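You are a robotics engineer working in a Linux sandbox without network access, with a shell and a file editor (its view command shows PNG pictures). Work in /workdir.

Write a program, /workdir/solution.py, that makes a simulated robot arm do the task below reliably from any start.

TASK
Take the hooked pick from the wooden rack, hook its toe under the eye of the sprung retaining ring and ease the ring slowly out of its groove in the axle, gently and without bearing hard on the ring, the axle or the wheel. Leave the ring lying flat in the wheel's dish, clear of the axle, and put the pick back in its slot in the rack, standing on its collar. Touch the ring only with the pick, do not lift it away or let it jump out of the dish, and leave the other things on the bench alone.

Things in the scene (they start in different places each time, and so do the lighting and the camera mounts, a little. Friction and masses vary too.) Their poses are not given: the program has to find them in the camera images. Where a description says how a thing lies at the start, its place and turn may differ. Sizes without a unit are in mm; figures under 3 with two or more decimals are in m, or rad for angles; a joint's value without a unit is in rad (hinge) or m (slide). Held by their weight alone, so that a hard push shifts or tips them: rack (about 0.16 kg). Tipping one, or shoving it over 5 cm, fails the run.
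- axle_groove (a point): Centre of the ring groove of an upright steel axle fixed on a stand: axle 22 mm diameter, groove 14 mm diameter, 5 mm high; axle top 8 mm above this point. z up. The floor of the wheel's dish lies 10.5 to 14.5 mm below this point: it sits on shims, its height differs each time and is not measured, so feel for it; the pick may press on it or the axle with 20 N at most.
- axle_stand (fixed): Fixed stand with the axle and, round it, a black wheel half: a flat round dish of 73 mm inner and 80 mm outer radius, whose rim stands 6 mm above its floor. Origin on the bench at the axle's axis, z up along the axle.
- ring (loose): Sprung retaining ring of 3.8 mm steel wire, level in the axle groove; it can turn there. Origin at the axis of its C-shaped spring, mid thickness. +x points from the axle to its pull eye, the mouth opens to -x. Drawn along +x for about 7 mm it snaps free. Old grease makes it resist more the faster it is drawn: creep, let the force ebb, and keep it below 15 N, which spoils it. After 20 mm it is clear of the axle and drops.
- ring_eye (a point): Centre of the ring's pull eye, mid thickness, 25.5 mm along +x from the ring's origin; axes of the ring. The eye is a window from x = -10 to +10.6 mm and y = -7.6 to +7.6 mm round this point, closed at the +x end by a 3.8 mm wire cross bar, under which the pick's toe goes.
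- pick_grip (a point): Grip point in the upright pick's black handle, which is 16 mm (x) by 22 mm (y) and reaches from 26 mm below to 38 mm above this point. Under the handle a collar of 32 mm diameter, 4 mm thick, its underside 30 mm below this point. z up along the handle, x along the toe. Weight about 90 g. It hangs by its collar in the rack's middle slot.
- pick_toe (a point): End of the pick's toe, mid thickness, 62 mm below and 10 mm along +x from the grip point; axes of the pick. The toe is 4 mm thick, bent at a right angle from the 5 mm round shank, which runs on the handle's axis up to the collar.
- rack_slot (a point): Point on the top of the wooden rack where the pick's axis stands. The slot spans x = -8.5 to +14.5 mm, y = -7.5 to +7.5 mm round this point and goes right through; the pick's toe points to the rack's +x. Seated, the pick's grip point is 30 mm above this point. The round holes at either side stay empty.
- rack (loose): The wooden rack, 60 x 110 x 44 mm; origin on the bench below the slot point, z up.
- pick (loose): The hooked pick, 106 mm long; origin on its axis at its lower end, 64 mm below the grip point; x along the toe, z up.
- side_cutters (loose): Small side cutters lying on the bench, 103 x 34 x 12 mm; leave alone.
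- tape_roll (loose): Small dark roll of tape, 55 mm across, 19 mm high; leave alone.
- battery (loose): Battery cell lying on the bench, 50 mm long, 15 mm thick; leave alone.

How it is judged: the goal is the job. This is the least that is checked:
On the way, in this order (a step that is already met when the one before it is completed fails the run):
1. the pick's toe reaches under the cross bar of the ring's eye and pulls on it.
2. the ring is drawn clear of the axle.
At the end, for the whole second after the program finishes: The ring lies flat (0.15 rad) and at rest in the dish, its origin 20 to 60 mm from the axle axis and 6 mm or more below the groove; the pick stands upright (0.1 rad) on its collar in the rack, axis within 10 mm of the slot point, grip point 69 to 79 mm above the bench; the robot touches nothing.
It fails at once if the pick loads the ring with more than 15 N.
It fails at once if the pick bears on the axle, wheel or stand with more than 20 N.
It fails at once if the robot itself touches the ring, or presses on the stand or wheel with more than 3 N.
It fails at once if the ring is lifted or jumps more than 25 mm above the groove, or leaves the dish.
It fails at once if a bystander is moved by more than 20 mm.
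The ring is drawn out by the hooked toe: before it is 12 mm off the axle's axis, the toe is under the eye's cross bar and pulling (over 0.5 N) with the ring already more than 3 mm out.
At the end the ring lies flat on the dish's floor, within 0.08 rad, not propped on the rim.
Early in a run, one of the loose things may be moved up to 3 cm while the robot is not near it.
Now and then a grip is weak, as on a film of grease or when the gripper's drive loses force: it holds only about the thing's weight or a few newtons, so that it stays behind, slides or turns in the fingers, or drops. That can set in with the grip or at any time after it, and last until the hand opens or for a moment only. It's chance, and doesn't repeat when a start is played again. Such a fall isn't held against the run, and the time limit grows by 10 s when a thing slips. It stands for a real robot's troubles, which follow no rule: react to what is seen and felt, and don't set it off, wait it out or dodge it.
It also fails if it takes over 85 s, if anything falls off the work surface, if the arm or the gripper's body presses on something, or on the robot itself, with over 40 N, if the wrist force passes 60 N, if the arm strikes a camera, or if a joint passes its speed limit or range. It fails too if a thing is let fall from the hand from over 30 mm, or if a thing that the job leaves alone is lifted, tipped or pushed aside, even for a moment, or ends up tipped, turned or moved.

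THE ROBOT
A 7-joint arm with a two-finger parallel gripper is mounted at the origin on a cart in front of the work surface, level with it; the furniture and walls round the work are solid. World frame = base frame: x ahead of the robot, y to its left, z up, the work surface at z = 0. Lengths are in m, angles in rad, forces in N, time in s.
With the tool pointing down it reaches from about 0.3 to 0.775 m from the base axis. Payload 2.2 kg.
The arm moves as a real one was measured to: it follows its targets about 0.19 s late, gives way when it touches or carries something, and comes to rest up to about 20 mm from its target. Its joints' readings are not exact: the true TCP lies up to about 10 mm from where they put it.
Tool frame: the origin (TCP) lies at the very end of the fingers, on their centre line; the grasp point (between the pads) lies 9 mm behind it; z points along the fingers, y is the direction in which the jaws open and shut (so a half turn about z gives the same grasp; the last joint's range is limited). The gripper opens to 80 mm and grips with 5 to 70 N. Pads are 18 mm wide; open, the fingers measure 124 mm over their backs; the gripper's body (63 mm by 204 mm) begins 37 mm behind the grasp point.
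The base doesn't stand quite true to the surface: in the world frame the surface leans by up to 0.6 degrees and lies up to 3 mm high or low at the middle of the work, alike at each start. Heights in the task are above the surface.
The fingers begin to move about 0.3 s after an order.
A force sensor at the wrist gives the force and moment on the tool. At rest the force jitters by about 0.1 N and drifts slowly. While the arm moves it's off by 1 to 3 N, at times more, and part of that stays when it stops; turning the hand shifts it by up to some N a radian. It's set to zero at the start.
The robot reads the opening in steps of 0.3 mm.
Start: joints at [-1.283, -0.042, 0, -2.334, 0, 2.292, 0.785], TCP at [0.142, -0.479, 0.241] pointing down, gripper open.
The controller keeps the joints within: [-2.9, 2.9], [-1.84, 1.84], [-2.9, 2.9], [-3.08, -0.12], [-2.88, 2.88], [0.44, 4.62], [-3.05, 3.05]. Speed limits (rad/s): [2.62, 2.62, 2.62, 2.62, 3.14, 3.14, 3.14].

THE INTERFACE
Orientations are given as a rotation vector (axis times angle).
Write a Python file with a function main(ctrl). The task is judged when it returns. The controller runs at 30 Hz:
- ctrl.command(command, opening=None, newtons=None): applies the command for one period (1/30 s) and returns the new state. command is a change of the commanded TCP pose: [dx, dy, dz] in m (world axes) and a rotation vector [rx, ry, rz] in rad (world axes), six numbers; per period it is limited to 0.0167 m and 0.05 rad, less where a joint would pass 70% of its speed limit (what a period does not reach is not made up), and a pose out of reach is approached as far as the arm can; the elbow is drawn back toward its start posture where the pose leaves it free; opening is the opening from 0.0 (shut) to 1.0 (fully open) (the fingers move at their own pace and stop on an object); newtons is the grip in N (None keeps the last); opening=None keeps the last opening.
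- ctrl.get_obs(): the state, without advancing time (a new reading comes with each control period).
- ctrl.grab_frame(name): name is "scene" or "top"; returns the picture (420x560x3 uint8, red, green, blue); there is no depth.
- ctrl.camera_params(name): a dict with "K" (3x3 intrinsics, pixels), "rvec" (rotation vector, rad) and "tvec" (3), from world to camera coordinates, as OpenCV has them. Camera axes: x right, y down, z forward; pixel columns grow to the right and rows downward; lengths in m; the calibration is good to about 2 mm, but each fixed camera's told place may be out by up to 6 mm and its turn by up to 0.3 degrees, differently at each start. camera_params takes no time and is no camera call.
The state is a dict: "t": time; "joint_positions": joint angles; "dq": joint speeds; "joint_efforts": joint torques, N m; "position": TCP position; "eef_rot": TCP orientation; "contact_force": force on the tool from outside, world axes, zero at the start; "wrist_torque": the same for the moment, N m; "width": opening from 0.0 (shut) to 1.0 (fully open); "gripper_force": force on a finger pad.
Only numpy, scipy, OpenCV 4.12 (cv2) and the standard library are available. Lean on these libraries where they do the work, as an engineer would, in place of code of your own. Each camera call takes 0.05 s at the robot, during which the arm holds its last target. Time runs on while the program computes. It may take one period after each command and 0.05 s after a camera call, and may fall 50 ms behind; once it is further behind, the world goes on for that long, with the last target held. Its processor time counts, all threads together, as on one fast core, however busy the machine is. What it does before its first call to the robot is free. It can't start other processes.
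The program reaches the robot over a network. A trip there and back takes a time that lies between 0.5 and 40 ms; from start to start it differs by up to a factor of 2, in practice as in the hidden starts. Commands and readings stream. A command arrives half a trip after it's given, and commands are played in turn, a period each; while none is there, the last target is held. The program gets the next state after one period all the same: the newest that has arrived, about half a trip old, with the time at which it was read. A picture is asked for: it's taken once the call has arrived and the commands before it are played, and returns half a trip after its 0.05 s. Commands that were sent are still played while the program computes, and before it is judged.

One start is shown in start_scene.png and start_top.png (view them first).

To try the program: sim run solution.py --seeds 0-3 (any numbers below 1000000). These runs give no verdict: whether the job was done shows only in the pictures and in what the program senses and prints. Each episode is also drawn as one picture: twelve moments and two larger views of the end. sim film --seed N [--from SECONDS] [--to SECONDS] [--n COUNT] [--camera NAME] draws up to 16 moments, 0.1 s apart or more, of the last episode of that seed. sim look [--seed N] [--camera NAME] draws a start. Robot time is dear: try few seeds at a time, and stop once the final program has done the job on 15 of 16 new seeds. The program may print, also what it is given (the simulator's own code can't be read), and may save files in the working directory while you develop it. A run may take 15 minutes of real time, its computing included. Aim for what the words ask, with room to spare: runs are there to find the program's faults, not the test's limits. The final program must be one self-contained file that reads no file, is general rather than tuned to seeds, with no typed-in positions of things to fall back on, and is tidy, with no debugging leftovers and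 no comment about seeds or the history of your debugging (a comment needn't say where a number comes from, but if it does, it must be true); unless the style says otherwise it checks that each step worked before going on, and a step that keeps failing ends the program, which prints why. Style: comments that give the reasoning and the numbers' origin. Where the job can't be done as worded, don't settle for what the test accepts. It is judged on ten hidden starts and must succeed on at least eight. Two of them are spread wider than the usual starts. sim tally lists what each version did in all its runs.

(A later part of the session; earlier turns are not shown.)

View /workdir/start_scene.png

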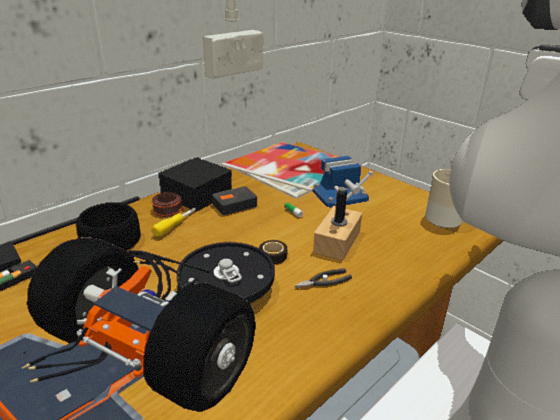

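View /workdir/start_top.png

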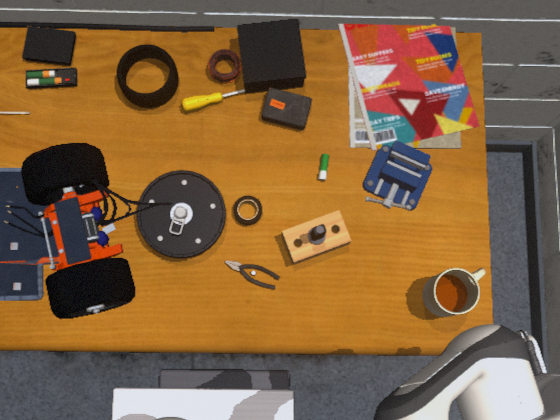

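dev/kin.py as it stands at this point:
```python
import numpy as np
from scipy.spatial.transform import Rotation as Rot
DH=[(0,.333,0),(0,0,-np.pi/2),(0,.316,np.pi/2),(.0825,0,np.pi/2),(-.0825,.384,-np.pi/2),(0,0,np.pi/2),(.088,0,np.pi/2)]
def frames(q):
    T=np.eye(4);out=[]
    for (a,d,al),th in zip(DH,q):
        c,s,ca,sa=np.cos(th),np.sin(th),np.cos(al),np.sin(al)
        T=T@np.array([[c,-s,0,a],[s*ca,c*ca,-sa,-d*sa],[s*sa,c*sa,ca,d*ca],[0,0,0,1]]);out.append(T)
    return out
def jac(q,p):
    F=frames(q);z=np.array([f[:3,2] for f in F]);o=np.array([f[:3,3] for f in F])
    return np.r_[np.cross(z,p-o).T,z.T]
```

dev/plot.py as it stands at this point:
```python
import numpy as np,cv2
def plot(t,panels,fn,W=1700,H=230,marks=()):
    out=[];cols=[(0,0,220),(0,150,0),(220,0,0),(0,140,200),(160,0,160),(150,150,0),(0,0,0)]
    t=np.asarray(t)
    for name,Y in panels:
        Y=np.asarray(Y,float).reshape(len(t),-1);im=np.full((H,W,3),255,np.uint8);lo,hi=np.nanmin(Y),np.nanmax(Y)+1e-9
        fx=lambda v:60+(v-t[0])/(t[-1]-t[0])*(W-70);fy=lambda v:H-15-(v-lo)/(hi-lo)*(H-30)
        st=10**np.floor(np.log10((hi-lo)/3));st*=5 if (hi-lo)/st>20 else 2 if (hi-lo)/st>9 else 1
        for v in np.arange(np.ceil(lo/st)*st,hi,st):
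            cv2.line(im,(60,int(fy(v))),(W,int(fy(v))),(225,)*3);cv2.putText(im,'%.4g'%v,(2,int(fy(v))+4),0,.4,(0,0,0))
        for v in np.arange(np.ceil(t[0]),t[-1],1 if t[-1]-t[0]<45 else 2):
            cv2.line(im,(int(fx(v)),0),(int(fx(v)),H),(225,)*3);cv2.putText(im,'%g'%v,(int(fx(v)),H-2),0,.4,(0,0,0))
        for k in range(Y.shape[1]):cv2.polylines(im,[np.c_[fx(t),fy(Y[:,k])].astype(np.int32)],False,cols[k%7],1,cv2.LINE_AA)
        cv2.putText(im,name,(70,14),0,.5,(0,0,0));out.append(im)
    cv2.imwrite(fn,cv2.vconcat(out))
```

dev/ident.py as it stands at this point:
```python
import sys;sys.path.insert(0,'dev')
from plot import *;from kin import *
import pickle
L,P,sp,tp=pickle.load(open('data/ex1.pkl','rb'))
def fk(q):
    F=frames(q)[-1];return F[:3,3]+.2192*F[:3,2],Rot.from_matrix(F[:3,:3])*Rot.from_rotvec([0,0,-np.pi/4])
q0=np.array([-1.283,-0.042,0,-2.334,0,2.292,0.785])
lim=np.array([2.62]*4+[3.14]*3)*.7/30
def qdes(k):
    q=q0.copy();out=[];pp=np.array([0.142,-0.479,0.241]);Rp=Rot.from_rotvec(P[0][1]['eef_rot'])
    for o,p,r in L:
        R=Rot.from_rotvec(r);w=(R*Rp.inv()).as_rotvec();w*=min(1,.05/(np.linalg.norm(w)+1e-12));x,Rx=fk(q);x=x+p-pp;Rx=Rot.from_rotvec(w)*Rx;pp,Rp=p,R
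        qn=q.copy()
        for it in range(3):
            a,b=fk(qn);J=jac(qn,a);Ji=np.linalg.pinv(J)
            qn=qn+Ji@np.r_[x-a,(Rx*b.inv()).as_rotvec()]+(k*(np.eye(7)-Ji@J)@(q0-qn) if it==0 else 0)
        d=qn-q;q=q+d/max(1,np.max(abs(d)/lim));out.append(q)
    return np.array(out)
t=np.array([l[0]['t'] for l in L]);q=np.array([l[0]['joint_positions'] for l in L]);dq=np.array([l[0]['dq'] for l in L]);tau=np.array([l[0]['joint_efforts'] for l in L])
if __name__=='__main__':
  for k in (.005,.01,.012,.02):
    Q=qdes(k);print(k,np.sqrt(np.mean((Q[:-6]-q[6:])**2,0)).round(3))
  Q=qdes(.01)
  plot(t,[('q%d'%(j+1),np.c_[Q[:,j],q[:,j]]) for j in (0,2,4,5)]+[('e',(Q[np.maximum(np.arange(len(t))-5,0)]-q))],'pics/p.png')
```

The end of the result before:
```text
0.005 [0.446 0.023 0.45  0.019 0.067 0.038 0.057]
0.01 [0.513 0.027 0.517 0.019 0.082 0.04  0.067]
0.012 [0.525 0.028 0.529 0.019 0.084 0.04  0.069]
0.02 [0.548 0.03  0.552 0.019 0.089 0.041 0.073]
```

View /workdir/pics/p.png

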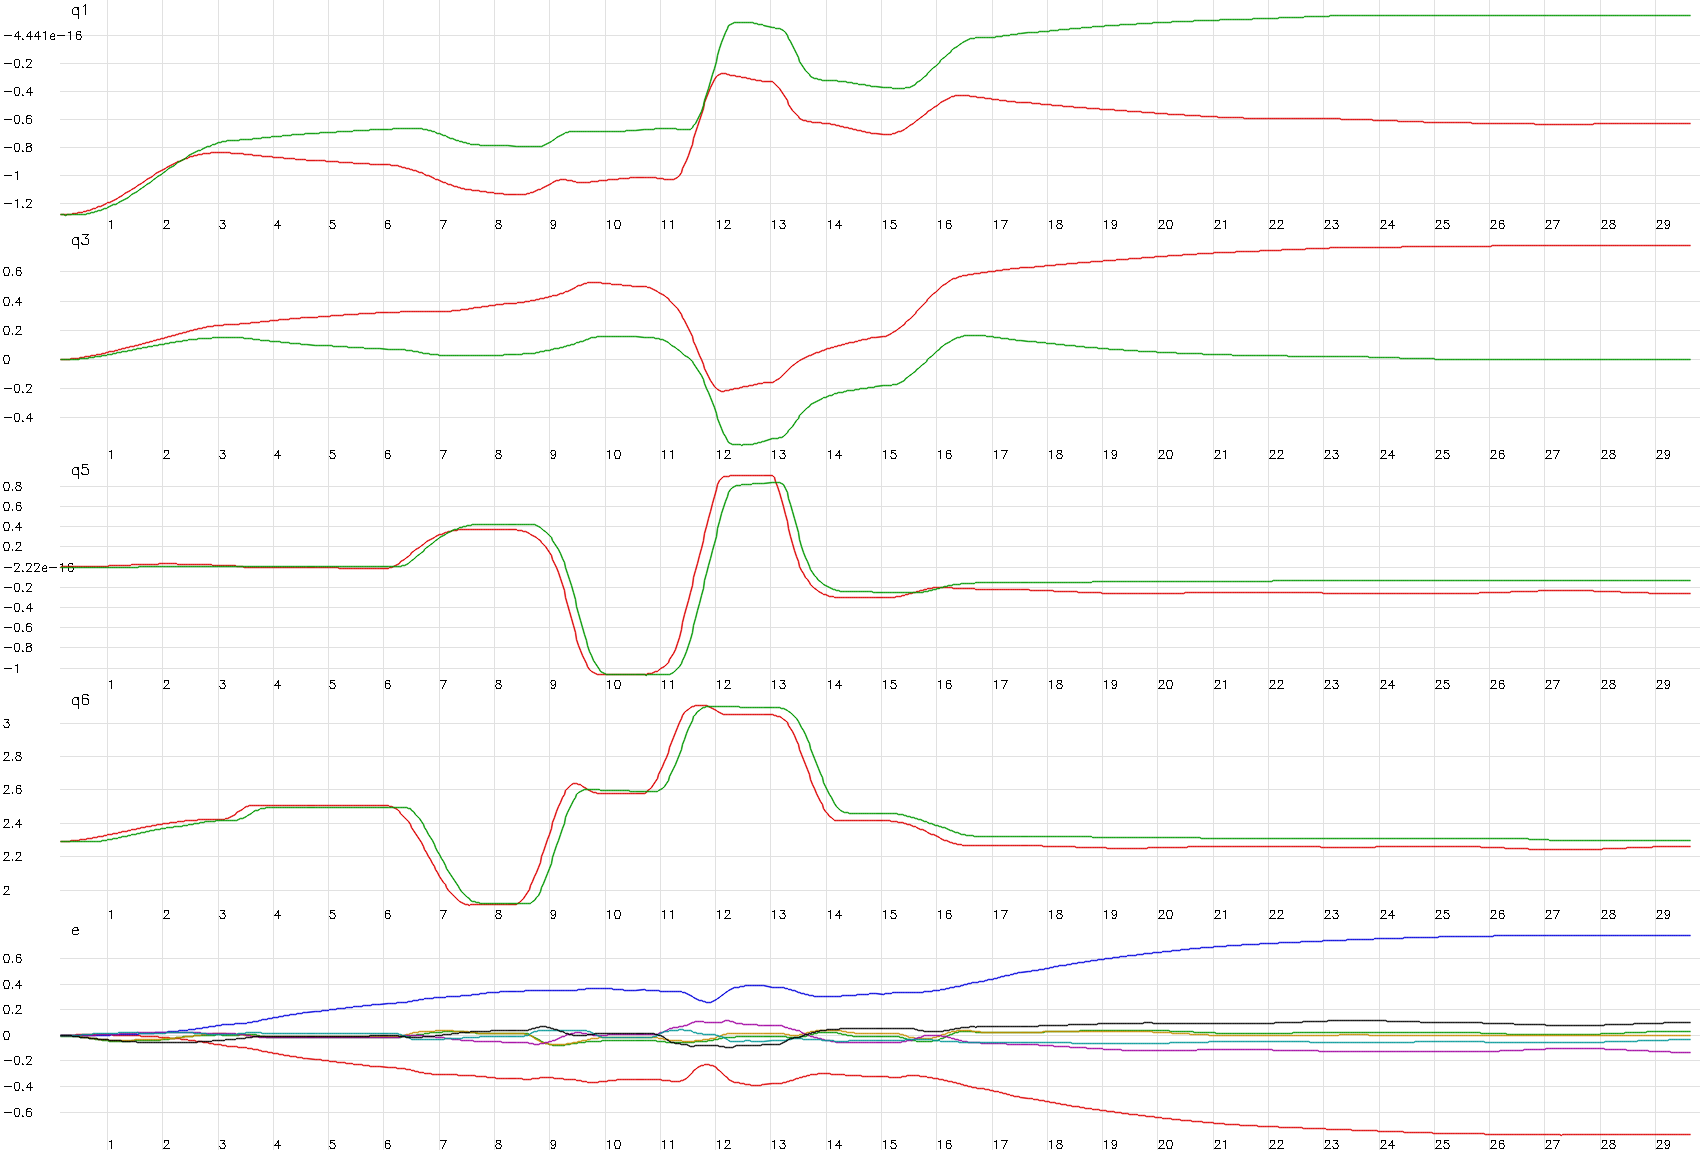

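```bash
cd /workdir; sed -i 's/@(q0-qn) if/@((q0-qn)*[0,0,1,0,0,0,0]) if/; s/(.005,.01,.012,.02)/(.015,.02,.025,.03,.05)/; s/Q=qdes(.01)/Q=qdes(.02)/' dev/ident.py; python3 dev/ident.py
cat > dev/ident2.py <<'E'
from ident import *
from scipy.optimize import least_squares
Q=qdes(.02)
def greg(q):
    F=frames(q);Y=np.zeros((7,28))
    for i in range(7):
        for j in range(i+1):
            z=F[j][:3,2];g=np.cross([0,0,9.81],z)
            Y[j,4*i]=g@(F[i][:3,3]-F[j][:3,3]);Y[j,4*i+1:4*i+4]=g@F[i][:3,:3]
    return Y
G=np.array([greg(x) for x in q]);Js=np.array([jac(x,fk(x)[0]) for x in q])
keep=(t<10.4)|(t>14.5)
for off in (0,.11):
  Jf=np.array([jac(x,fk(x)[0]-off*fk(x)[1].apply([0,0,1])) for x in q])
  for lag in (0,1,2,3):
    e=Q[np.maximum(np.arange(len(t))-lag,0)]-q
    Kt=np.einsum('nki,nkj->nij',Jf[:,:3],Jf[:,:3]);Kr=np.einsum('nki,nkj->nij',Jf[:,3:],Jf[:,3:])
    mv=lambda A,x:np.einsum('nij,nj->ni',A,x)[...,None]
    late=(t>12)[:,None,None]*np.eye(7)
    X=np.concatenate([mv(Kt,e),mv(Kr,e),e[:,:,None]*np.eye(7),-mv(Kt,dq),-mv(Kr,dq),-dq[:,:,None]*np.eye(7),G,late,late*0+np.eye(7)],2)[keep]
    c=np.linalg.lstsq(X.reshape(-1,X.shape[2]),tau[keep].ravel(),rcond=1e-8)[0]
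    print(off,lag,(X@c-tau[keep]).std(0).round(2),c[:18].round(1))
E
python3 dev/ident2.py
```

```text
0.015 [0.018 0.026 0.019 0.018 0.018 0.026 0.017]
0.02 [0.018 0.026 0.018 0.018 0.02  0.025 0.018]
0.025 [0.027 0.026 0.027 0.018 0.021 0.025 0.019]
0.03 [0.037 0.026 0.036 0.018 0.022 0.025 0.02 ]
0.05 [0.068 0.026 0.068 0.018 0.026 0.026 0.022]
0 0 [0.35 0.19 0.34 0.27 0.23 0.14 0.12] [223.5   5.4  13.8  35.9  -0.5  23.2  22.2  18.    6.9  43.    1.1  -1.
   6.2  -7.9   5.8   3.5   2.    1. ]
0 1 [0.34 0.14 0.33 0.19 0.16 0.13 0.08] [282.9   7.8  14.7  38.8  -0.9  24.2  29.3  22.2   9.4  44.4   1.3  -1.
   6.8  -7.9   5.7   3.8   2.2   1.2]
0 2 [0.36 0.1  0.34 0.14 0.09 0.12 0.06] [329.3  10.8  15.3  41.7  -0.7  24.4  35.3  25.4  11.   40.4   1.4  -1.1
   7.2  -7.9   5.2   3.4   1.9   1.1]
0 3 [0.41 0.12 0.37 0.14 0.08 0.11 0.06] [ 3.403e+02  1.320e+01  1.500e+01  4.470e+01  1.000e-01  2.510e+01
  3.790e+01  2.690e+01  1.070e+01  3.040e+01  1.300e+00 -1.300e+00
  7.300e+00 -7.900e+00  4.500e+00  2.300e+00  1.300e+00  7.000e-01]
0.11 0 [0.35 0.19 0.32 0.24 0.2  0.11 0.11] [253.9   7.6   6.7  27.5   2.2  24.2  22.2  17.8   6.1  44.6   1.6  -1.3
   5.   -5.8   5.7   3.5   2.3   0.8]
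0.11 1 [0.31 0.13 0.32 0.15 0.14 0.08 0.08] [330.9  10.5   7.   27.5   3.3  25.2  29.2  21.7   8.4  48.5   1.8  -1.4
   5.4  -6.    5.6   3.7   2.4   1. ]
0.11 2 [0.28 0.08 0.32 0.09 0.08 0.06 0.05] [414.1  13.7   7.1  27.    5.   24.2  35.3  24.9   9.9  48.4   1.8  -1.6
   5.8  -6.6   4.8   3.4   2.1   1. ]
0.11 3 [0.29 0.11 0.33 0.1  0.08 0.07 0.06] [476.   16.2   6.9  27.1   6.9  22.   38.1  26.5   9.6  41.4   1.6  -1.9
   6.1  -7.4   3.7   2.3   1.5   0.6]
```

```bash
cd /workdir; cat > dev/ident3.py <<'E'
from ident import *
Q=qdes(.0175)
Jf=np.array([jac(x,fk(x)[0]-.1122*fk(x)[1].apply([0,0,1])) for x in q])
e=Q[np.maximum(np.arange(len(t))-2,0)]-q
K=np.einsum('nki,k,nkj->nij',Jf,[400]*3+[15]*3,Jf)+np.diag([40,30,50,25,35,25,10])
D=np.einsum('nki,k,nkj->nij',Jf,[37]*3+[2]*3,Jf)+np.diag([4,6,5,5,3,2,1])
from scipy.signal import savgol_filter
v=savgol_filter(dq,5,2,axis=0)
u=np.einsum('nij,nj->ni',K,e)-np.einsum('nij,nj->ni',D,v)
for j in range(7):
    for nm,k in (('early',t<10.4),('late',t>14.5)):
      print(j+1,nm,[(np.median(u[k&m,j]).round(2),int((k&m).sum())) if (k&m).any() else None for m in ((v[:,j]<-.1),(v[:,j]<-.008)&(v[:,j]>-.1),(v[:,j]>.008)&(v[:,j]<.1),v[:,j]>.1)])
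print(np.polyfit(q[:,0]*0+np.arange(len(t)),t,1))
E
python3 dev/ident3.py | sed 's/np.float64//g'
```

```text
1 early [((-1.49), 21), ((-0.25), 24), ((-0.3), 101), ((1.03), 85)]
1 late [None, ((-0.77), 18), ((-0.46), 197), ((0.98), 34)]
2 early [((-2.91), 23), ((-2.87), 35), ((-1.06), 52), ((-0.64), 36)]
2 late [None, ((-3.08), 38), ((-0.94), 52), ((-0.53), 9)]
3 early [None, ((0.54), 107), ((1.07), 119), ((-1.23), 15)]
3 late [None, ((0.99), 199), ((0.51), 24), ((1.04), 35)]
4 early [((-0.25), 50), ((-0.13), 41), ((1.71), 25), ((1.57), 34)]
4 late [None, ((-0.24), 22), ((1.52), 62), ((1.31), 13)]
5 early [((-0.89), 40), ((-0.55), 8), ((0.83), 21), ((0.88), 36)]
5 late [None, ((-0.57), 2), ((0.85), 25), ((0.94), 14)]
6 early [((-0.85), 36), ((-0.89), 17), ((0.75), 78), ((0.85), 40)]
6 late [((-0.82), 19), ((-0.87), 54), None, None]
7 early [((-0.48), 122), ((-0.4), 19), ((0.4), 4), ((0.52), 37)]
7 late [None, None, ((0.47), 6), ((0.43), 42)]
[0.03451797 0.15869551]
```

```bash
cd /workdir; cat > dev/armsim.py <<'E'
"""Offline stand-in for the arm, from the identified gains, for controller tuning."""
import numpy as np
from kin import *
def fk(q):
    F=frames(q)[-1];return F[:3,3]+.2192*F[:3,2],Rot.from_matrix(F[:3,:3])*Rot.from_rotvec([0,0,-np.pi/4])
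class Sim:
    def __init__(s,fs=1.,delay=1,seed=0,ext=None):
        s.q=np.array([-1.283,-0.042,0,-2.334,0,2.292,0.785]);s.v=np.zeros(7);s.qd=[s.q.copy()]*(2+delay);s.t=0;s.rng=np.random.default_rng(seed)
        s.fc=np.array([1,1.05,.9,.85,.72,.82,.44])*fs*s.rng.uniform(.88,1.12,7);s.ext=ext;s.F=np.zeros(3);s.f=np.zeros(7);s.log=[]
        for i in range(20):s.command(np.zeros(6))
        s.t=0;s.log=[]
    def get_obs(s):
        p,R=fk(s.q);return dict(t=s.t,position=p,eef_rot=R.as_rotvec(),joint_positions=s.q.copy(),dq=s.v+s.rng.normal(0,.003,7),contact_force=s.F+s.rng.normal(0,.15,3),wrist_torque=np.zeros(3),width=.2,gripper_force=70.)
    def command(s,c,opening=None,newtons=None):
        c=np.array(c,float);c[:3]*=min(1,.0167/(np.linalg.norm(c[:3])+1e-12));c[3:]*=min(1,.05/(np.linalg.norm(c[3:])+1e-12))
        q=s.qd[-1].copy();x,Rx=fk(q);x=x+c[:3];Rx=Rot.from_rotvec(c[3:])*Rx
        for it in range(2):
            a,b=fk(q);J=jac(q,a);Ji=np.linalg.pinv(J)
            q=q+Ji@np.r_[x-a,(Rx*b.inv()).as_rotvec()]+(-.0175*(np.eye(7)-Ji@J)[:,2]*q[2] if it==0 else 0)
        s.qd=s.qd[1:]+[q]
        p,R=fk(s.q);Jf=jac(s.q,p-.1122*R.apply([0,0,1]));Jt=jac(s.q,p+.058*R.apply([0,0,1]))[:3];tip=p+.058*R.apply([0,0,1]);q0=s.q.copy()
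        K=Jf.T@np.diag([400]*3+[15]*3)@Jf+np.diag([40,30,50,25,35,25,10]);D=Jf.T@np.diag([37]*3+[2]*3)@Jf+np.diag([4,6,5,5,3,2,1])
        M=np.eye(7)*.12;F=frames(s.q)
        for i,m,pt in ((2,5,F[3][:3,3]),(4,3.5,F[4][:3,3]),(6,2.5,p-.13*R.apply([0,0,1]))):
            J=jac(s.q,pt)[:3];J[:,i+1:]=0;M+=m*J.T@J
        n=8;h=1/30/n;A=np.linalg.inv(M+h*D)
        for k in range(n):
            qd=s.qd[0]+(s.qd[1]-s.qd[0])*(k+1)/n
            if s.ext:s.F=s.ext(tip+Jt@(s.q-q0),Jt@s.v,h)
            v=A@(M@s.v+h*(K@(qd-s.q)+[0,2,0,-.7,0,0,0]+Jt.T@s.F+s.f))
            for it in range(4):
                for j in range(7):
                    f=np.clip(s.f[j]-v[j]/(h*A[j,j]),-s.fc[j],s.fc[j]);v=v+h*A[:,j]*(f-s.f[j]);s.f[j]=f
            s.v=v;s.q=s.q+h*v
        s.t+=1/30;return s.get_obs()
E
cat > dev/arm_part.py <<'E'
# ---------------------------------------------------------------------------------------- the arm
DT = 1 / 30
UP = np.array([0.0, 0.0, 1.0])

# Link lengths and twists (a, d, alpha) of this arm type; they reproduce its TCP readings.
LINKS = [(0, 0.333, 0), (0, 0, -np.pi / 2), (0, 0.316, np.pi / 2), (0.0825, 0, np.pi / 2),
         (-0.0825, 0.384, -np.pi / 2), (0, 0, np.pi / 2), (0.088, 0, np.pi / 2)]
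FLANGE = 0.112
# Fitted to logged joint torques: the arm is a soft Cartesian spring at the flange plus a spring
# in each joint, against dry friction that leaves a dead band of about 8 mm at the hand.
FLANGE_STIFFNESS = np.array([400.0] * 3 + [15.0] * 3)
JOINT_STIFFNESS = np.array([40.0, 30, 50, 25, 35, 25, 10])
JOINT_FRICTION = np.array([1.0, 1.05, 0.9, 0.85, 0.72, 0.82, 0.44])
SAG_TORQUE = np.array([0, -2.0, 0, 0.7, 0, 0, 0])
G=dict(lead=.12,delay=2,lam=4.,v0=.006,fs=.85,kp=.6,ki=1.5,filt=.5,dead=0.)

def unit(v):
    return v / np.linalg.norm(v)

def limited(v, size):
    return v * min(1.0, size / max(np.linalg.norm(v), 1e-12))

def link_frames(q):
    frames, T = [], np.eye(4)
    for (a, d, alpha), angle in zip(LINKS, q):
        c, s, ca, sa = np.cos(angle), np.sin(angle), np.cos(alpha), np.sin(alpha)
        T = T @ [[c, -s, 0, a], [s * ca, c * ca, -sa, -d * sa], [s * sa, c * sa, ca, d * ca], [0, 0, 0, 1]]
        frames.append(T)
    return np.array(frames)

def jacobian(frames, point):
    axes = frames[:, :3, 2]
    return np.vstack([np.cross(axes, point - frames[:, :3, 3]).T, axes.T])

def hand_down(yaw):
    y = np.array([np.cos(yaw), np.sin(yaw), 0.0])
    return Rotation.from_matrix(np.column_stack([np.cross(y, -UP), y, -UP]))

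class Arm:
    def __init__(self, ctrl):
        self.ctrl = ctrl
        self.tool = np.zeros(3)
        self.read(ctrl.get_obs())
        self.goal, self.goal_rot = self.pos, self.rot
        self.sent, self.sent_rot = self.pos+[0,0,.0036], self.rot
        self.past = deque([(self.goal, self.goal_rot)] * G['delay'], maxlen=G['delay'])
        self.trim = np.zeros(6)
        self.assist = np.zeros(7)
        self.log=[]
    def read(self, obs):
        self.obs = obs
        self.rot = Rotation.from_rotvec(obs["eef_rot"])
        self.pos = obs["position"] + self.rot.apply(self.tool)
    def step(self, goal, goal_rot):
        speed = np.r_[goal - self.goal, (goal_rot * self.goal_rot.inv()).as_rotvec()] / DT
        self.goal, self.goal_rot = goal, goal_rot
        due, due_rot = self.past[0]
        self.past.append((goal, goal_rot))
        error = np.r_[due - self.pos, (due_rot * self.rot.inv()).as_rotvec()]
        frames = link_frames(self.obs["joint_positions"])
        J = jacobian(frames, self.pos)
        Jf = jacobian(frames, self.obs["position"] - self.rot.apply([0, 0, FLANGE]))
        K = Jf.T * FLANGE_STIFFNESS @ Jf + np.diag(JOINT_STIFFNESS)
        # joint 3 held
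        free=[0,1,3,4,5,6]
        wanted = np.zeros(7)
        wanted[free] = np.linalg.solve(J[:,free], speed + G['lam'] * error*[1,1,1,G.get('rw',1),G.get('rw',1),G.get('rw',1)])
        self.assist += G['filt']*(G['fs'] * JOINT_FRICTION * np.tanh(wanted / (G['v0']*np.array([1,1,1,1,2,2,4]))) - self.assist)
        torque=self.assist+SAG_TORQUE
        give = J[:,free] @ np.linalg.solve(K[np.ix_(free,free)], torque[free])
        self.trim += G['ki'] * DT * np.r_[limited(error[:3], 0.002), limited(error[3:], 0.01)]
        shift = G['lead'] * speed + give + self.trim + G['kp']*np.r_[limited(error[:3], 0.005), limited(error[3:], 0.02)]
        rot = Rotation.from_rotvec(shift[3:]) * goal_rot
        move = limited(goal + shift[:3] - rot.apply(self.tool) - self.sent, 0.016)
        turn = limited((rot * self.sent_rot.inv()).as_rotvec(), 0.048)
        self.sent, self.sent_rot = self.sent + move, Rotation.from_rotvec(turn) * self.sent_rot
        self.read(self.ctrl.command(np.r_[move, turn]))
        self.log.append(np.r_[self.obs['t'],error,self.pos,goal,self.sent])
    def move(self, goal, rot, T):
        p0,R0=self.goal,self.goal_rot;w=(rot*R0.inv()).as_rotvec();n=max(1,int(T*30))
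        for i in range(1,n+1):
            s=i/n;s=s*s*(3-2*s);self.step(p0+(goal-p0)*s,Rotation.from_rotvec(w*s)*R0)
    def wait(self,T):
        for i in range(int(T*30)):self.step(self.goal,self.goal_rot)
E
cat > dev/tune.py <<'E'
import sys;sys.path.insert(0,'dev')
from armsim import *;from plot import plot
from collections import deque
from scipy.spatial.transform import Rotation
exec(open('dev/arm_part.py').read())
def run(fs,delay,seed,g={}):
    G.update(g)
    a=Arm(Sim(fs,delay,seed));R=hand_down(.3*(seed-1));p=np.array([.42+.05*seed,-.02,.14])
    a.move(p,R,3.);a.tool=np.array([0,0,.058]);p=p-[0,0,.058];a.goal=p;a.past.extend([(p,R)]*9);a.read(a.obs);a.wait(.3);n=len(a.log);a.wait(.5)
    for d,T in (([0,0,-.02],2),([0,0,.03],1),([.02,-.03,0],1),([.002,0,0],.3),([0,0,-.025],2),([-.012,.004,0],1.5),([.012,-.004,0],1.5),([0,0,.02],1)):
        p=p+d;a.move(p,R,T);a.wait(.5)
    return np.array(a.log)[n:]
def score(g):
    E=np.vstack([run(fs,d,s,g) for fs,d,s in ((1,1,0),(.8,2,1),(1.2,1,2))]);e=np.linalg.norm(E[:,1:4],axis=1)*1e3
    return g,round(np.sqrt(np.mean(e**2)),2),round(e.max(),2),round(np.sqrt(np.mean(E[:,4:7]**2))*1e3,1),round(np.median(abs(np.diff(E[:,13:16],axis=0)).sum(1))*1e3,2)
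if __name__=='__main__':
    from multiprocessing import Pool
    base=dict(G,rw=1);tests=[base]+[dict(base,**{k:v}) for k,vs in dict(lead=(.08,.16),delay=(1,3),lam=(2,8),v0=(.003,.012),fs=(0,.7,1),kp=(0,1.2),ki=(.7,3),filt=(.3,1),rw=(.3,)).items() for v in vs]
    for g,*r in Pool(4).map(score,tests):print({k:v for k,v in g.items() if v!=base[k]},*r)
    E=run(1,1,0,base);plot(E[:,0],[('err',E[:,1:4]*1e3),('rot',E[:,4:7]*1e3),('pos',(E[:,7:10]-E[0,7:10])*1e3),('cmd-goal',(E[:,13:16]-E[:,10:13]-[0,0,.058])*1e3)],'pics/p.png')
E
OMP_NUM_THREADS=1 python3 dev/tune.py
```

View /workdir/pics/p.png

```text
{} 1.94 5.59 2.6 1.13
{'lead': 0.08} 2.07 6.41 3.1 1.11
{'lead': 0.16} 1.91 7.41 2.6 1.05
{'delay': 1} 2.08 6.66 2.9 1.17
{'delay': 3} 1.84 6.35 2.5 1.02
{'lam': 2} 1.94 5.71 2.8 1.02
{'lam': 8} 1.95 5.7 2.4 1.32
{'v0': 0.003} 1.97 5.58 2.4 1.29
{'v0': 0.012} 1.93 5.77 2.9 1.02
{'fs': 0} 3.07 9.58 5.1 0.43
{'fs': 0.7} 1.94 5.15 2.9 0.96
{'fs': 1} 2.08 6.55 2.4 1.35
{'kp': 0} 1.96 5.57 3.1 0.92
{'kp': 1.2} 2.32 7.72 2.8 1.52
{'ki': 0.7} 1.93 5.57 2.8 1.15
{'ki': 3} 1.99 6.43 2.4 1.15
{'filt': 0.3} 1.9 5.18 2.6 1.05
{'filt': 1} 1.8 5.46 2.5 1.05
{'rw': 0.3} 2.04 5.89 2.9 1.21
```

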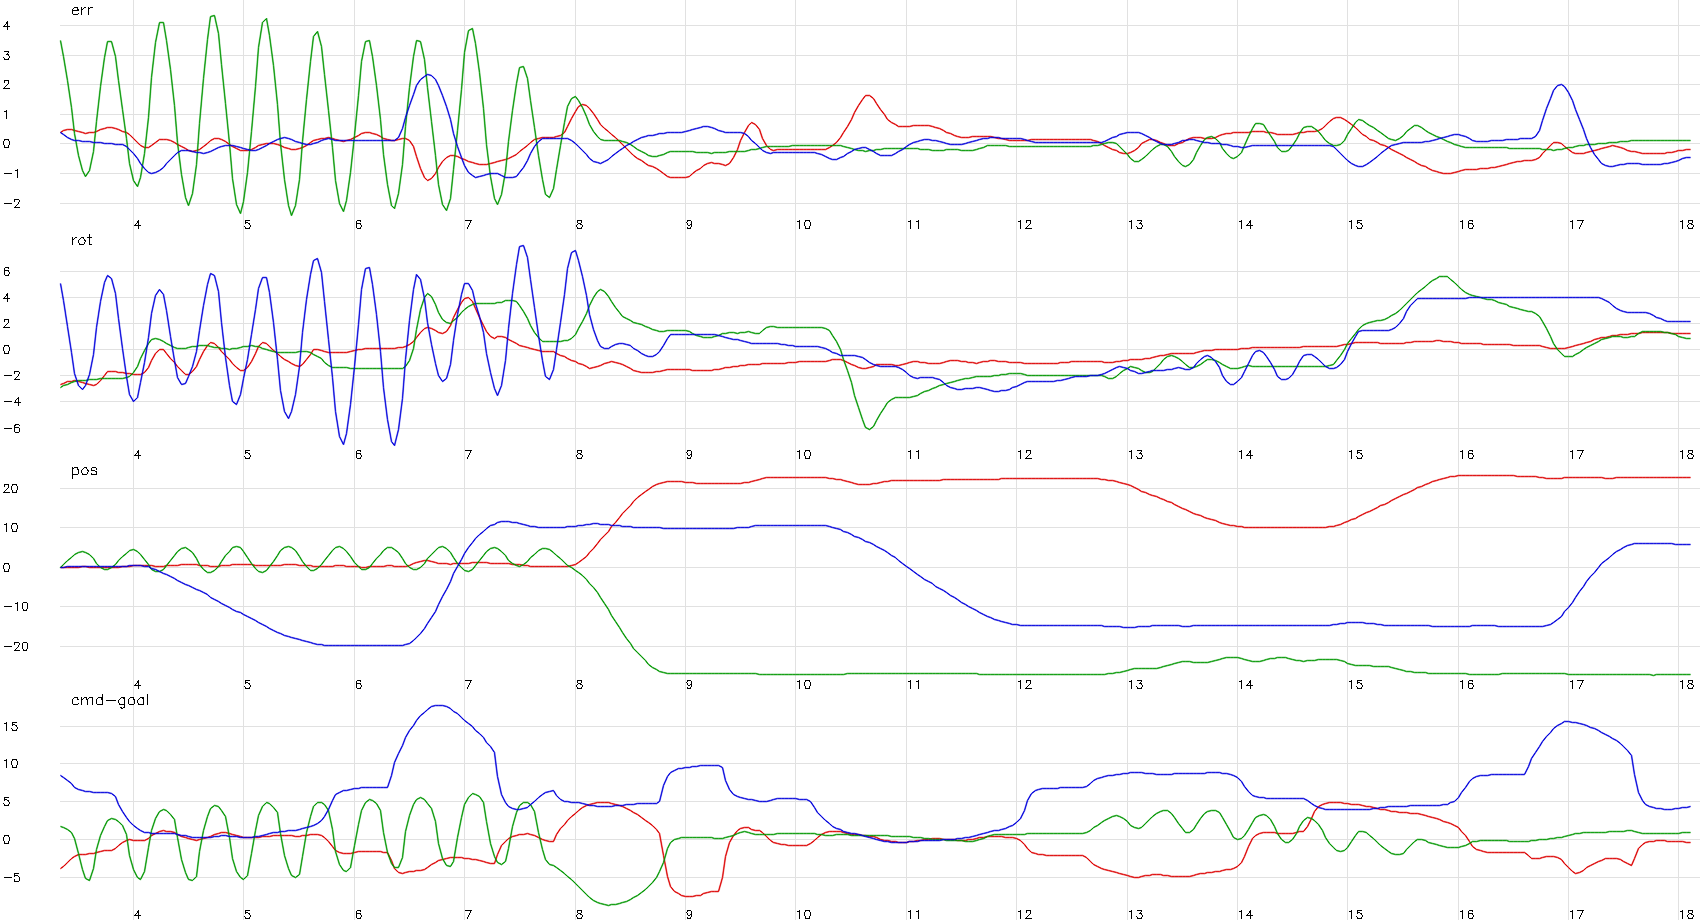

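```bash
cd /workdir; sed -i "s/G\['fs'\] \* JOINT_FRICTION/G['fs'] * np.array([G['f1'],1,1,1,G['f5'],1,G['f5']])*JOINT_FRICTION/; s/G=dict(lead=.12,delay=2,lam=4.,v0=.006,fs=.85,kp=.6,ki=1.5,filt=.5,dead=0.)/G=dict(lead=.13,delay=3,lam=4.,v0=.008,fs=.85,kp=.3,ki=1.5,filt=1.,f1=.2,f5=.8)/" dev/arm_part.py
sed -i "s/dict(lead=.*rw=(.3,))/dict(lead=(.09,.17),delay=(2,4),lam=(2,8),v0=(.004,.016),fs=(.7,1),kp=(0,.7),ki=(.7,3),filt=(.6,),f1=(0,.4),f5=(.4,1),rw=(2,))/" dev/tune.py; OMP_NUM_THREADS=1 python3 dev/tune.py
```

View /workdir/pics/p.png

```text
{} 1.36 4.43 2.7 0.53
{'lead': 0.09} 1.23 3.61 2.8 0.54
{'lead': 0.17} 1.64 5.09 3.6 0.52
{'delay': 2} 1.29 3.78 2.6 0.55
{'delay': 4} 1.61 5.15 4.1 0.53
{'lam': 2} 1.46 4.45 3.0 0.51
{'lam': 8} 1.26 4.44 2.5 0.59
{'v0': 0.004} 1.29 4.44 2.5 0.56
{'v0': 0.016} 1.5 4.45 3.2 0.53
{'fs': 0.7} 1.55 4.44 3.1 0.53
{'fs': 1} 1.31 4.45 2.4 0.56
{'kp': 0} 1.64 5.14 3.3 0.55
{'kp': 0.7} 1.13 3.98 2.3 0.57
{'ki': 0.7} 1.31 4.13 2.8 0.51
{'ki': 3} 1.37 5.71 2.7 0.56
{'filt': 0.6} 1.37 4.44 2.7 0.54
{'f1': 0} 1.38 4.7 2.7 0.53
{'f1': 0.4} 1.37 4.32 2.7 0.55
{'f5': 0.4} 1.34 4.08 3.0 0.53
{'f5': 1} 1.37 4.59 2.7 0.54
{'rw': 2} 1.36 4.46 2.5 0.57
```

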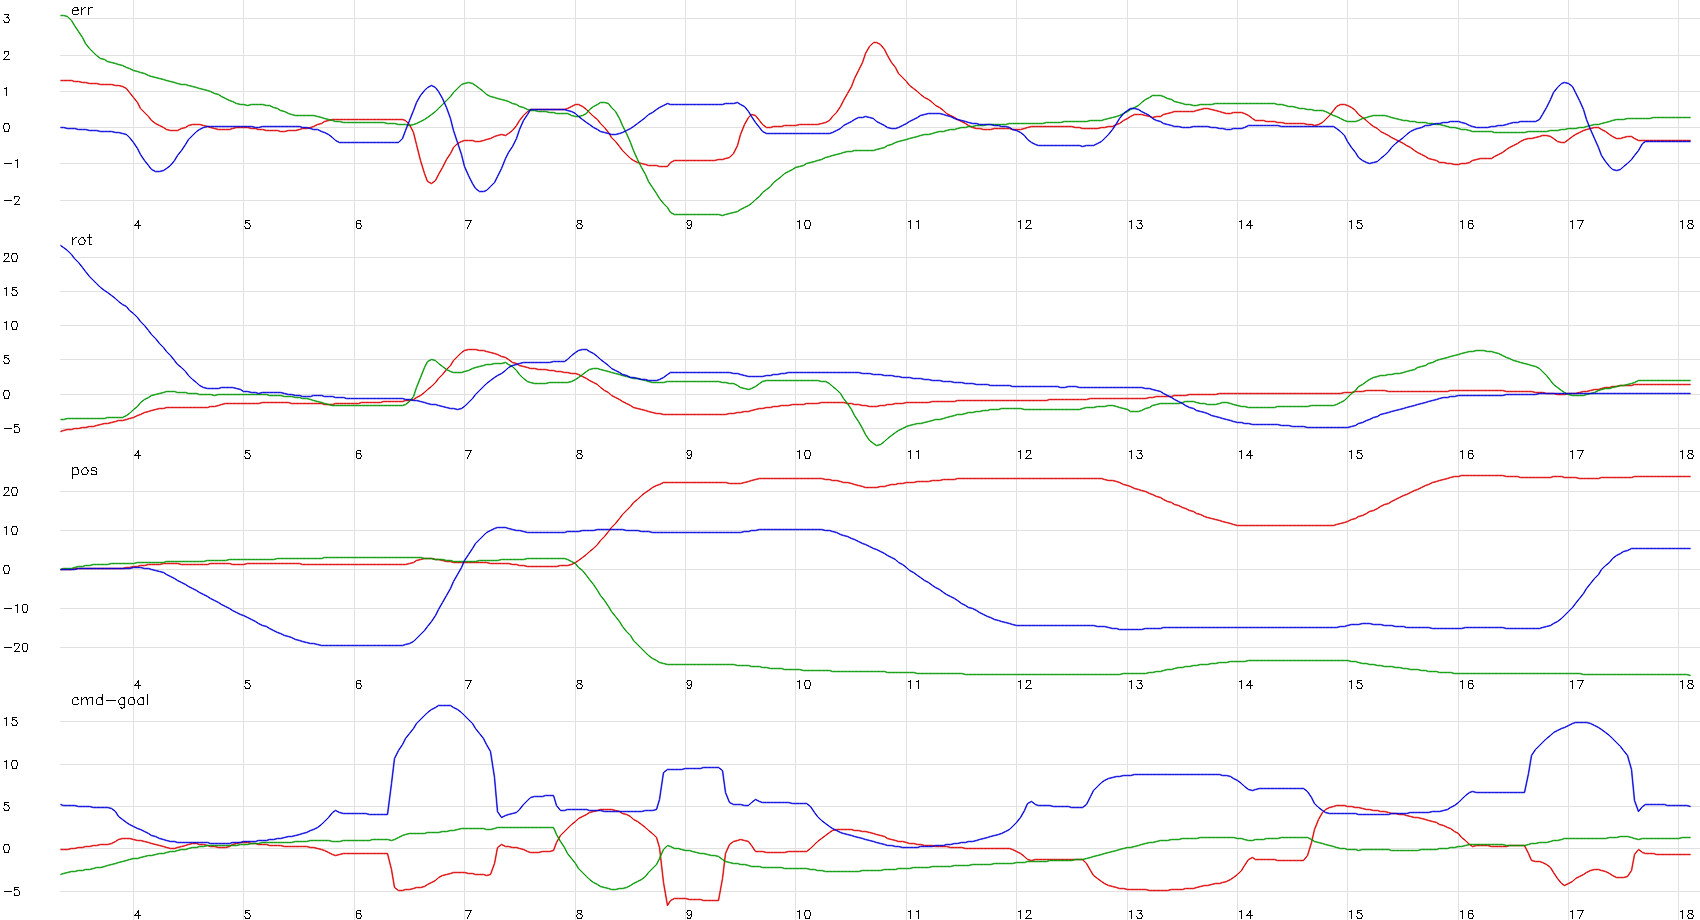

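```bash
cd /workdir; sed -i "s/np.array(\[G\['f1'\],1/np.array([G['f1']+G['f1b']*np.exp(-abs(self.obs['joint_positions'][2])\/G['qs']),1/; s/f1=.2,f5=.8)/f1=.2,f5=.8,f1b=.5,qs=.02)/" dev/arm_part.py
cat > dev/tune2.py <<'E'
from tune import *
from multiprocessing import Pool
rng=np.random.default_rng(0);base=dict(G,rw=1,lead=.11,delay=3,lam=7,v0=.006,fs=.9,kp=.8,ki=1.,f5=.6)
best=score(base);print(best[1:]);cost=lambda r:r[1]+.2*r[2]+.5*r[4]
with Pool(4) as P:
  for it in range(10):
    ts=[{k:(v*np.exp(rng.normal(0,.25 if k not in('fs','lead') else .08)) if k not in('delay','filt','rw') else v) for k,v in best[0].items()} for _ in range(12)]
    for g in ts:g['delay']=int(rng.choice([2,3]))
    best=min(P.map(score,ts)+[best],key=cost);print({k:round(float(v),3) for k,v in best[0].items()},best[1:])
E=run(1,1,0,best[0]);plot(E[:,0],[('err',E[:,1:4]*1e3),('rot',E[:,4:7]*1e3),('pos',(E[:,7:10]-E[0,7:10])*1e3),('cmd-goal',(E[:,13:16]-E[:,10:13]-[0,0,.058])*1e3)],'pics/p.png')
E
OMP_NUM_THREADS=1 python3 dev/tune2.py | sed 's/np.float64//g'
```

View /workdir/pics/p.png

```text
((0.96), (3.05), (2.0), (0.78))
{'lead': 0.105, 'delay': 3.0, 'lam': 7.073, 'v0': 0.003, 'fs': 0.884, 'kp': 0.586, 'ki': 0.833, 'filt': 1.0, 'f1': 0.175, 'f5': 0.554, 'f1b': 0.554, 'qs': 0.026, 'rw': 1.0} ((0.95), (2.69), (2.2), (0.68))
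{'lead': 0.09, 'delay': 3.0, 'lam': 6.883, 'v0': 0.003, 'fs': 0.964, 'kp': 0.545, 'ki': 0.85, 'filt': 1.0, 'f1': 0.141, 'f5': 0.488, 'f1b': 0.553, 'qs': 0.018, 'rw': 1.0} ((0.9), (2.7), (2.2), (0.72))
{'lead': 0.094, 'delay': 3.0, 'lam': 2.68, 'v0': 0.003, 'fs': 0.962, 'kp': 0.525, 'ki': 0.726, 'filt': 1.0, 'f1': 0.143, 'f5': 0.541, 'f1b': 0.517, 'qs': 0.016, 'rw': 1.0} ((0.95), (2.57), (2.4), (0.55))
{'lead': 0.098, 'delay': 3.0, 'lam': 2.668, 'v0': 0.003, 'fs': 0.996, 'kp': 0.649, 'ki': 0.708, 'filt': 1.0, 'f1': 0.131, 'f5': 0.44, 'f1b': 0.414, 'qs': 0.021, 'rw': 1.0} ((0.92), (2.54), (2.3), (0.57))
{'lead': 0.089, 'delay': 3.0, 'lam': 2.788, 'v0': 0.003, 'fs': 0.855, 'kp': 0.825, 'ki': 0.647, 'filt': 1.0, 'f1': 0.106, 'f5': 0.4, 'f1b': 0.429, 'qs': 0.031, 'rw': 1.0} ((0.92), (2.59), (2.5), (0.53))
{'lead': 0.089, 'delay': 3.0, 'lam': 2.788, 'v0': 0.003, 'fs': 0.855, 'kp': 0.825, 'ki': 0.647, 'filt': 1.0, 'f1': 0.106, 'f5': 0.4, 'f1b': 0.429, 'qs': 0.031, 'rw': 1.0} ((0.92), (2.59), (2.5), (0.53))
{'lead': 0.089, 'delay': 3.0, 'lam': 2.654, 'v0': 0.002, 'fs': 0.892, 'kp': 0.992, 'ki': 0.707, 'filt': 1.0, 'f1': 0.059, 'f5': 0.515, 'f1b': 0.393, 'qs': 0.023, 'rw': 1.0} ((0.86), (2.48), (2.2), (0.58))
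{'lead': 0.089, 'delay': 3.0, 'lam': 2.654, 'v0': 0.002, 'fs': 0.892, 'kp': 0.992, 'ki': 0.707, 'filt': 1.0, 'f1': 0.059, 'f5': 0.515, 'f1b': 0.393, 'qs': 0.023, 'rw': 1.0} ((0.86), (2.48), (2.2), (0.58))
{'lead': 0.085, 'delay': 3.0, 'lam': 2.625, 'v0': 0.002, 'fs': 0.889, 'kp': 0.983, 'ki': 0.6, 'filt': 1.0, 'f1': 0.045, 'f5': 0.436, 'f1b': 0.513, 'qs': 0.025, 'rw': 1.0} ((0.84), (2.45), (2.3), (0.55))
{'lead': 0.08, 'delay': 3.0, 'lam': 3.037, 'v0': 0.003, 'fs': 0.912, 'kp': 1.051, 'ki': 0.448, 'filt': 1.0, 'f1': 0.032, 'f5': 0.47, 'f1b': 0.719, 'qs': 0.023, 'rw': 1.0} ((0.82), (2.38), (2.2), (0.59))
```

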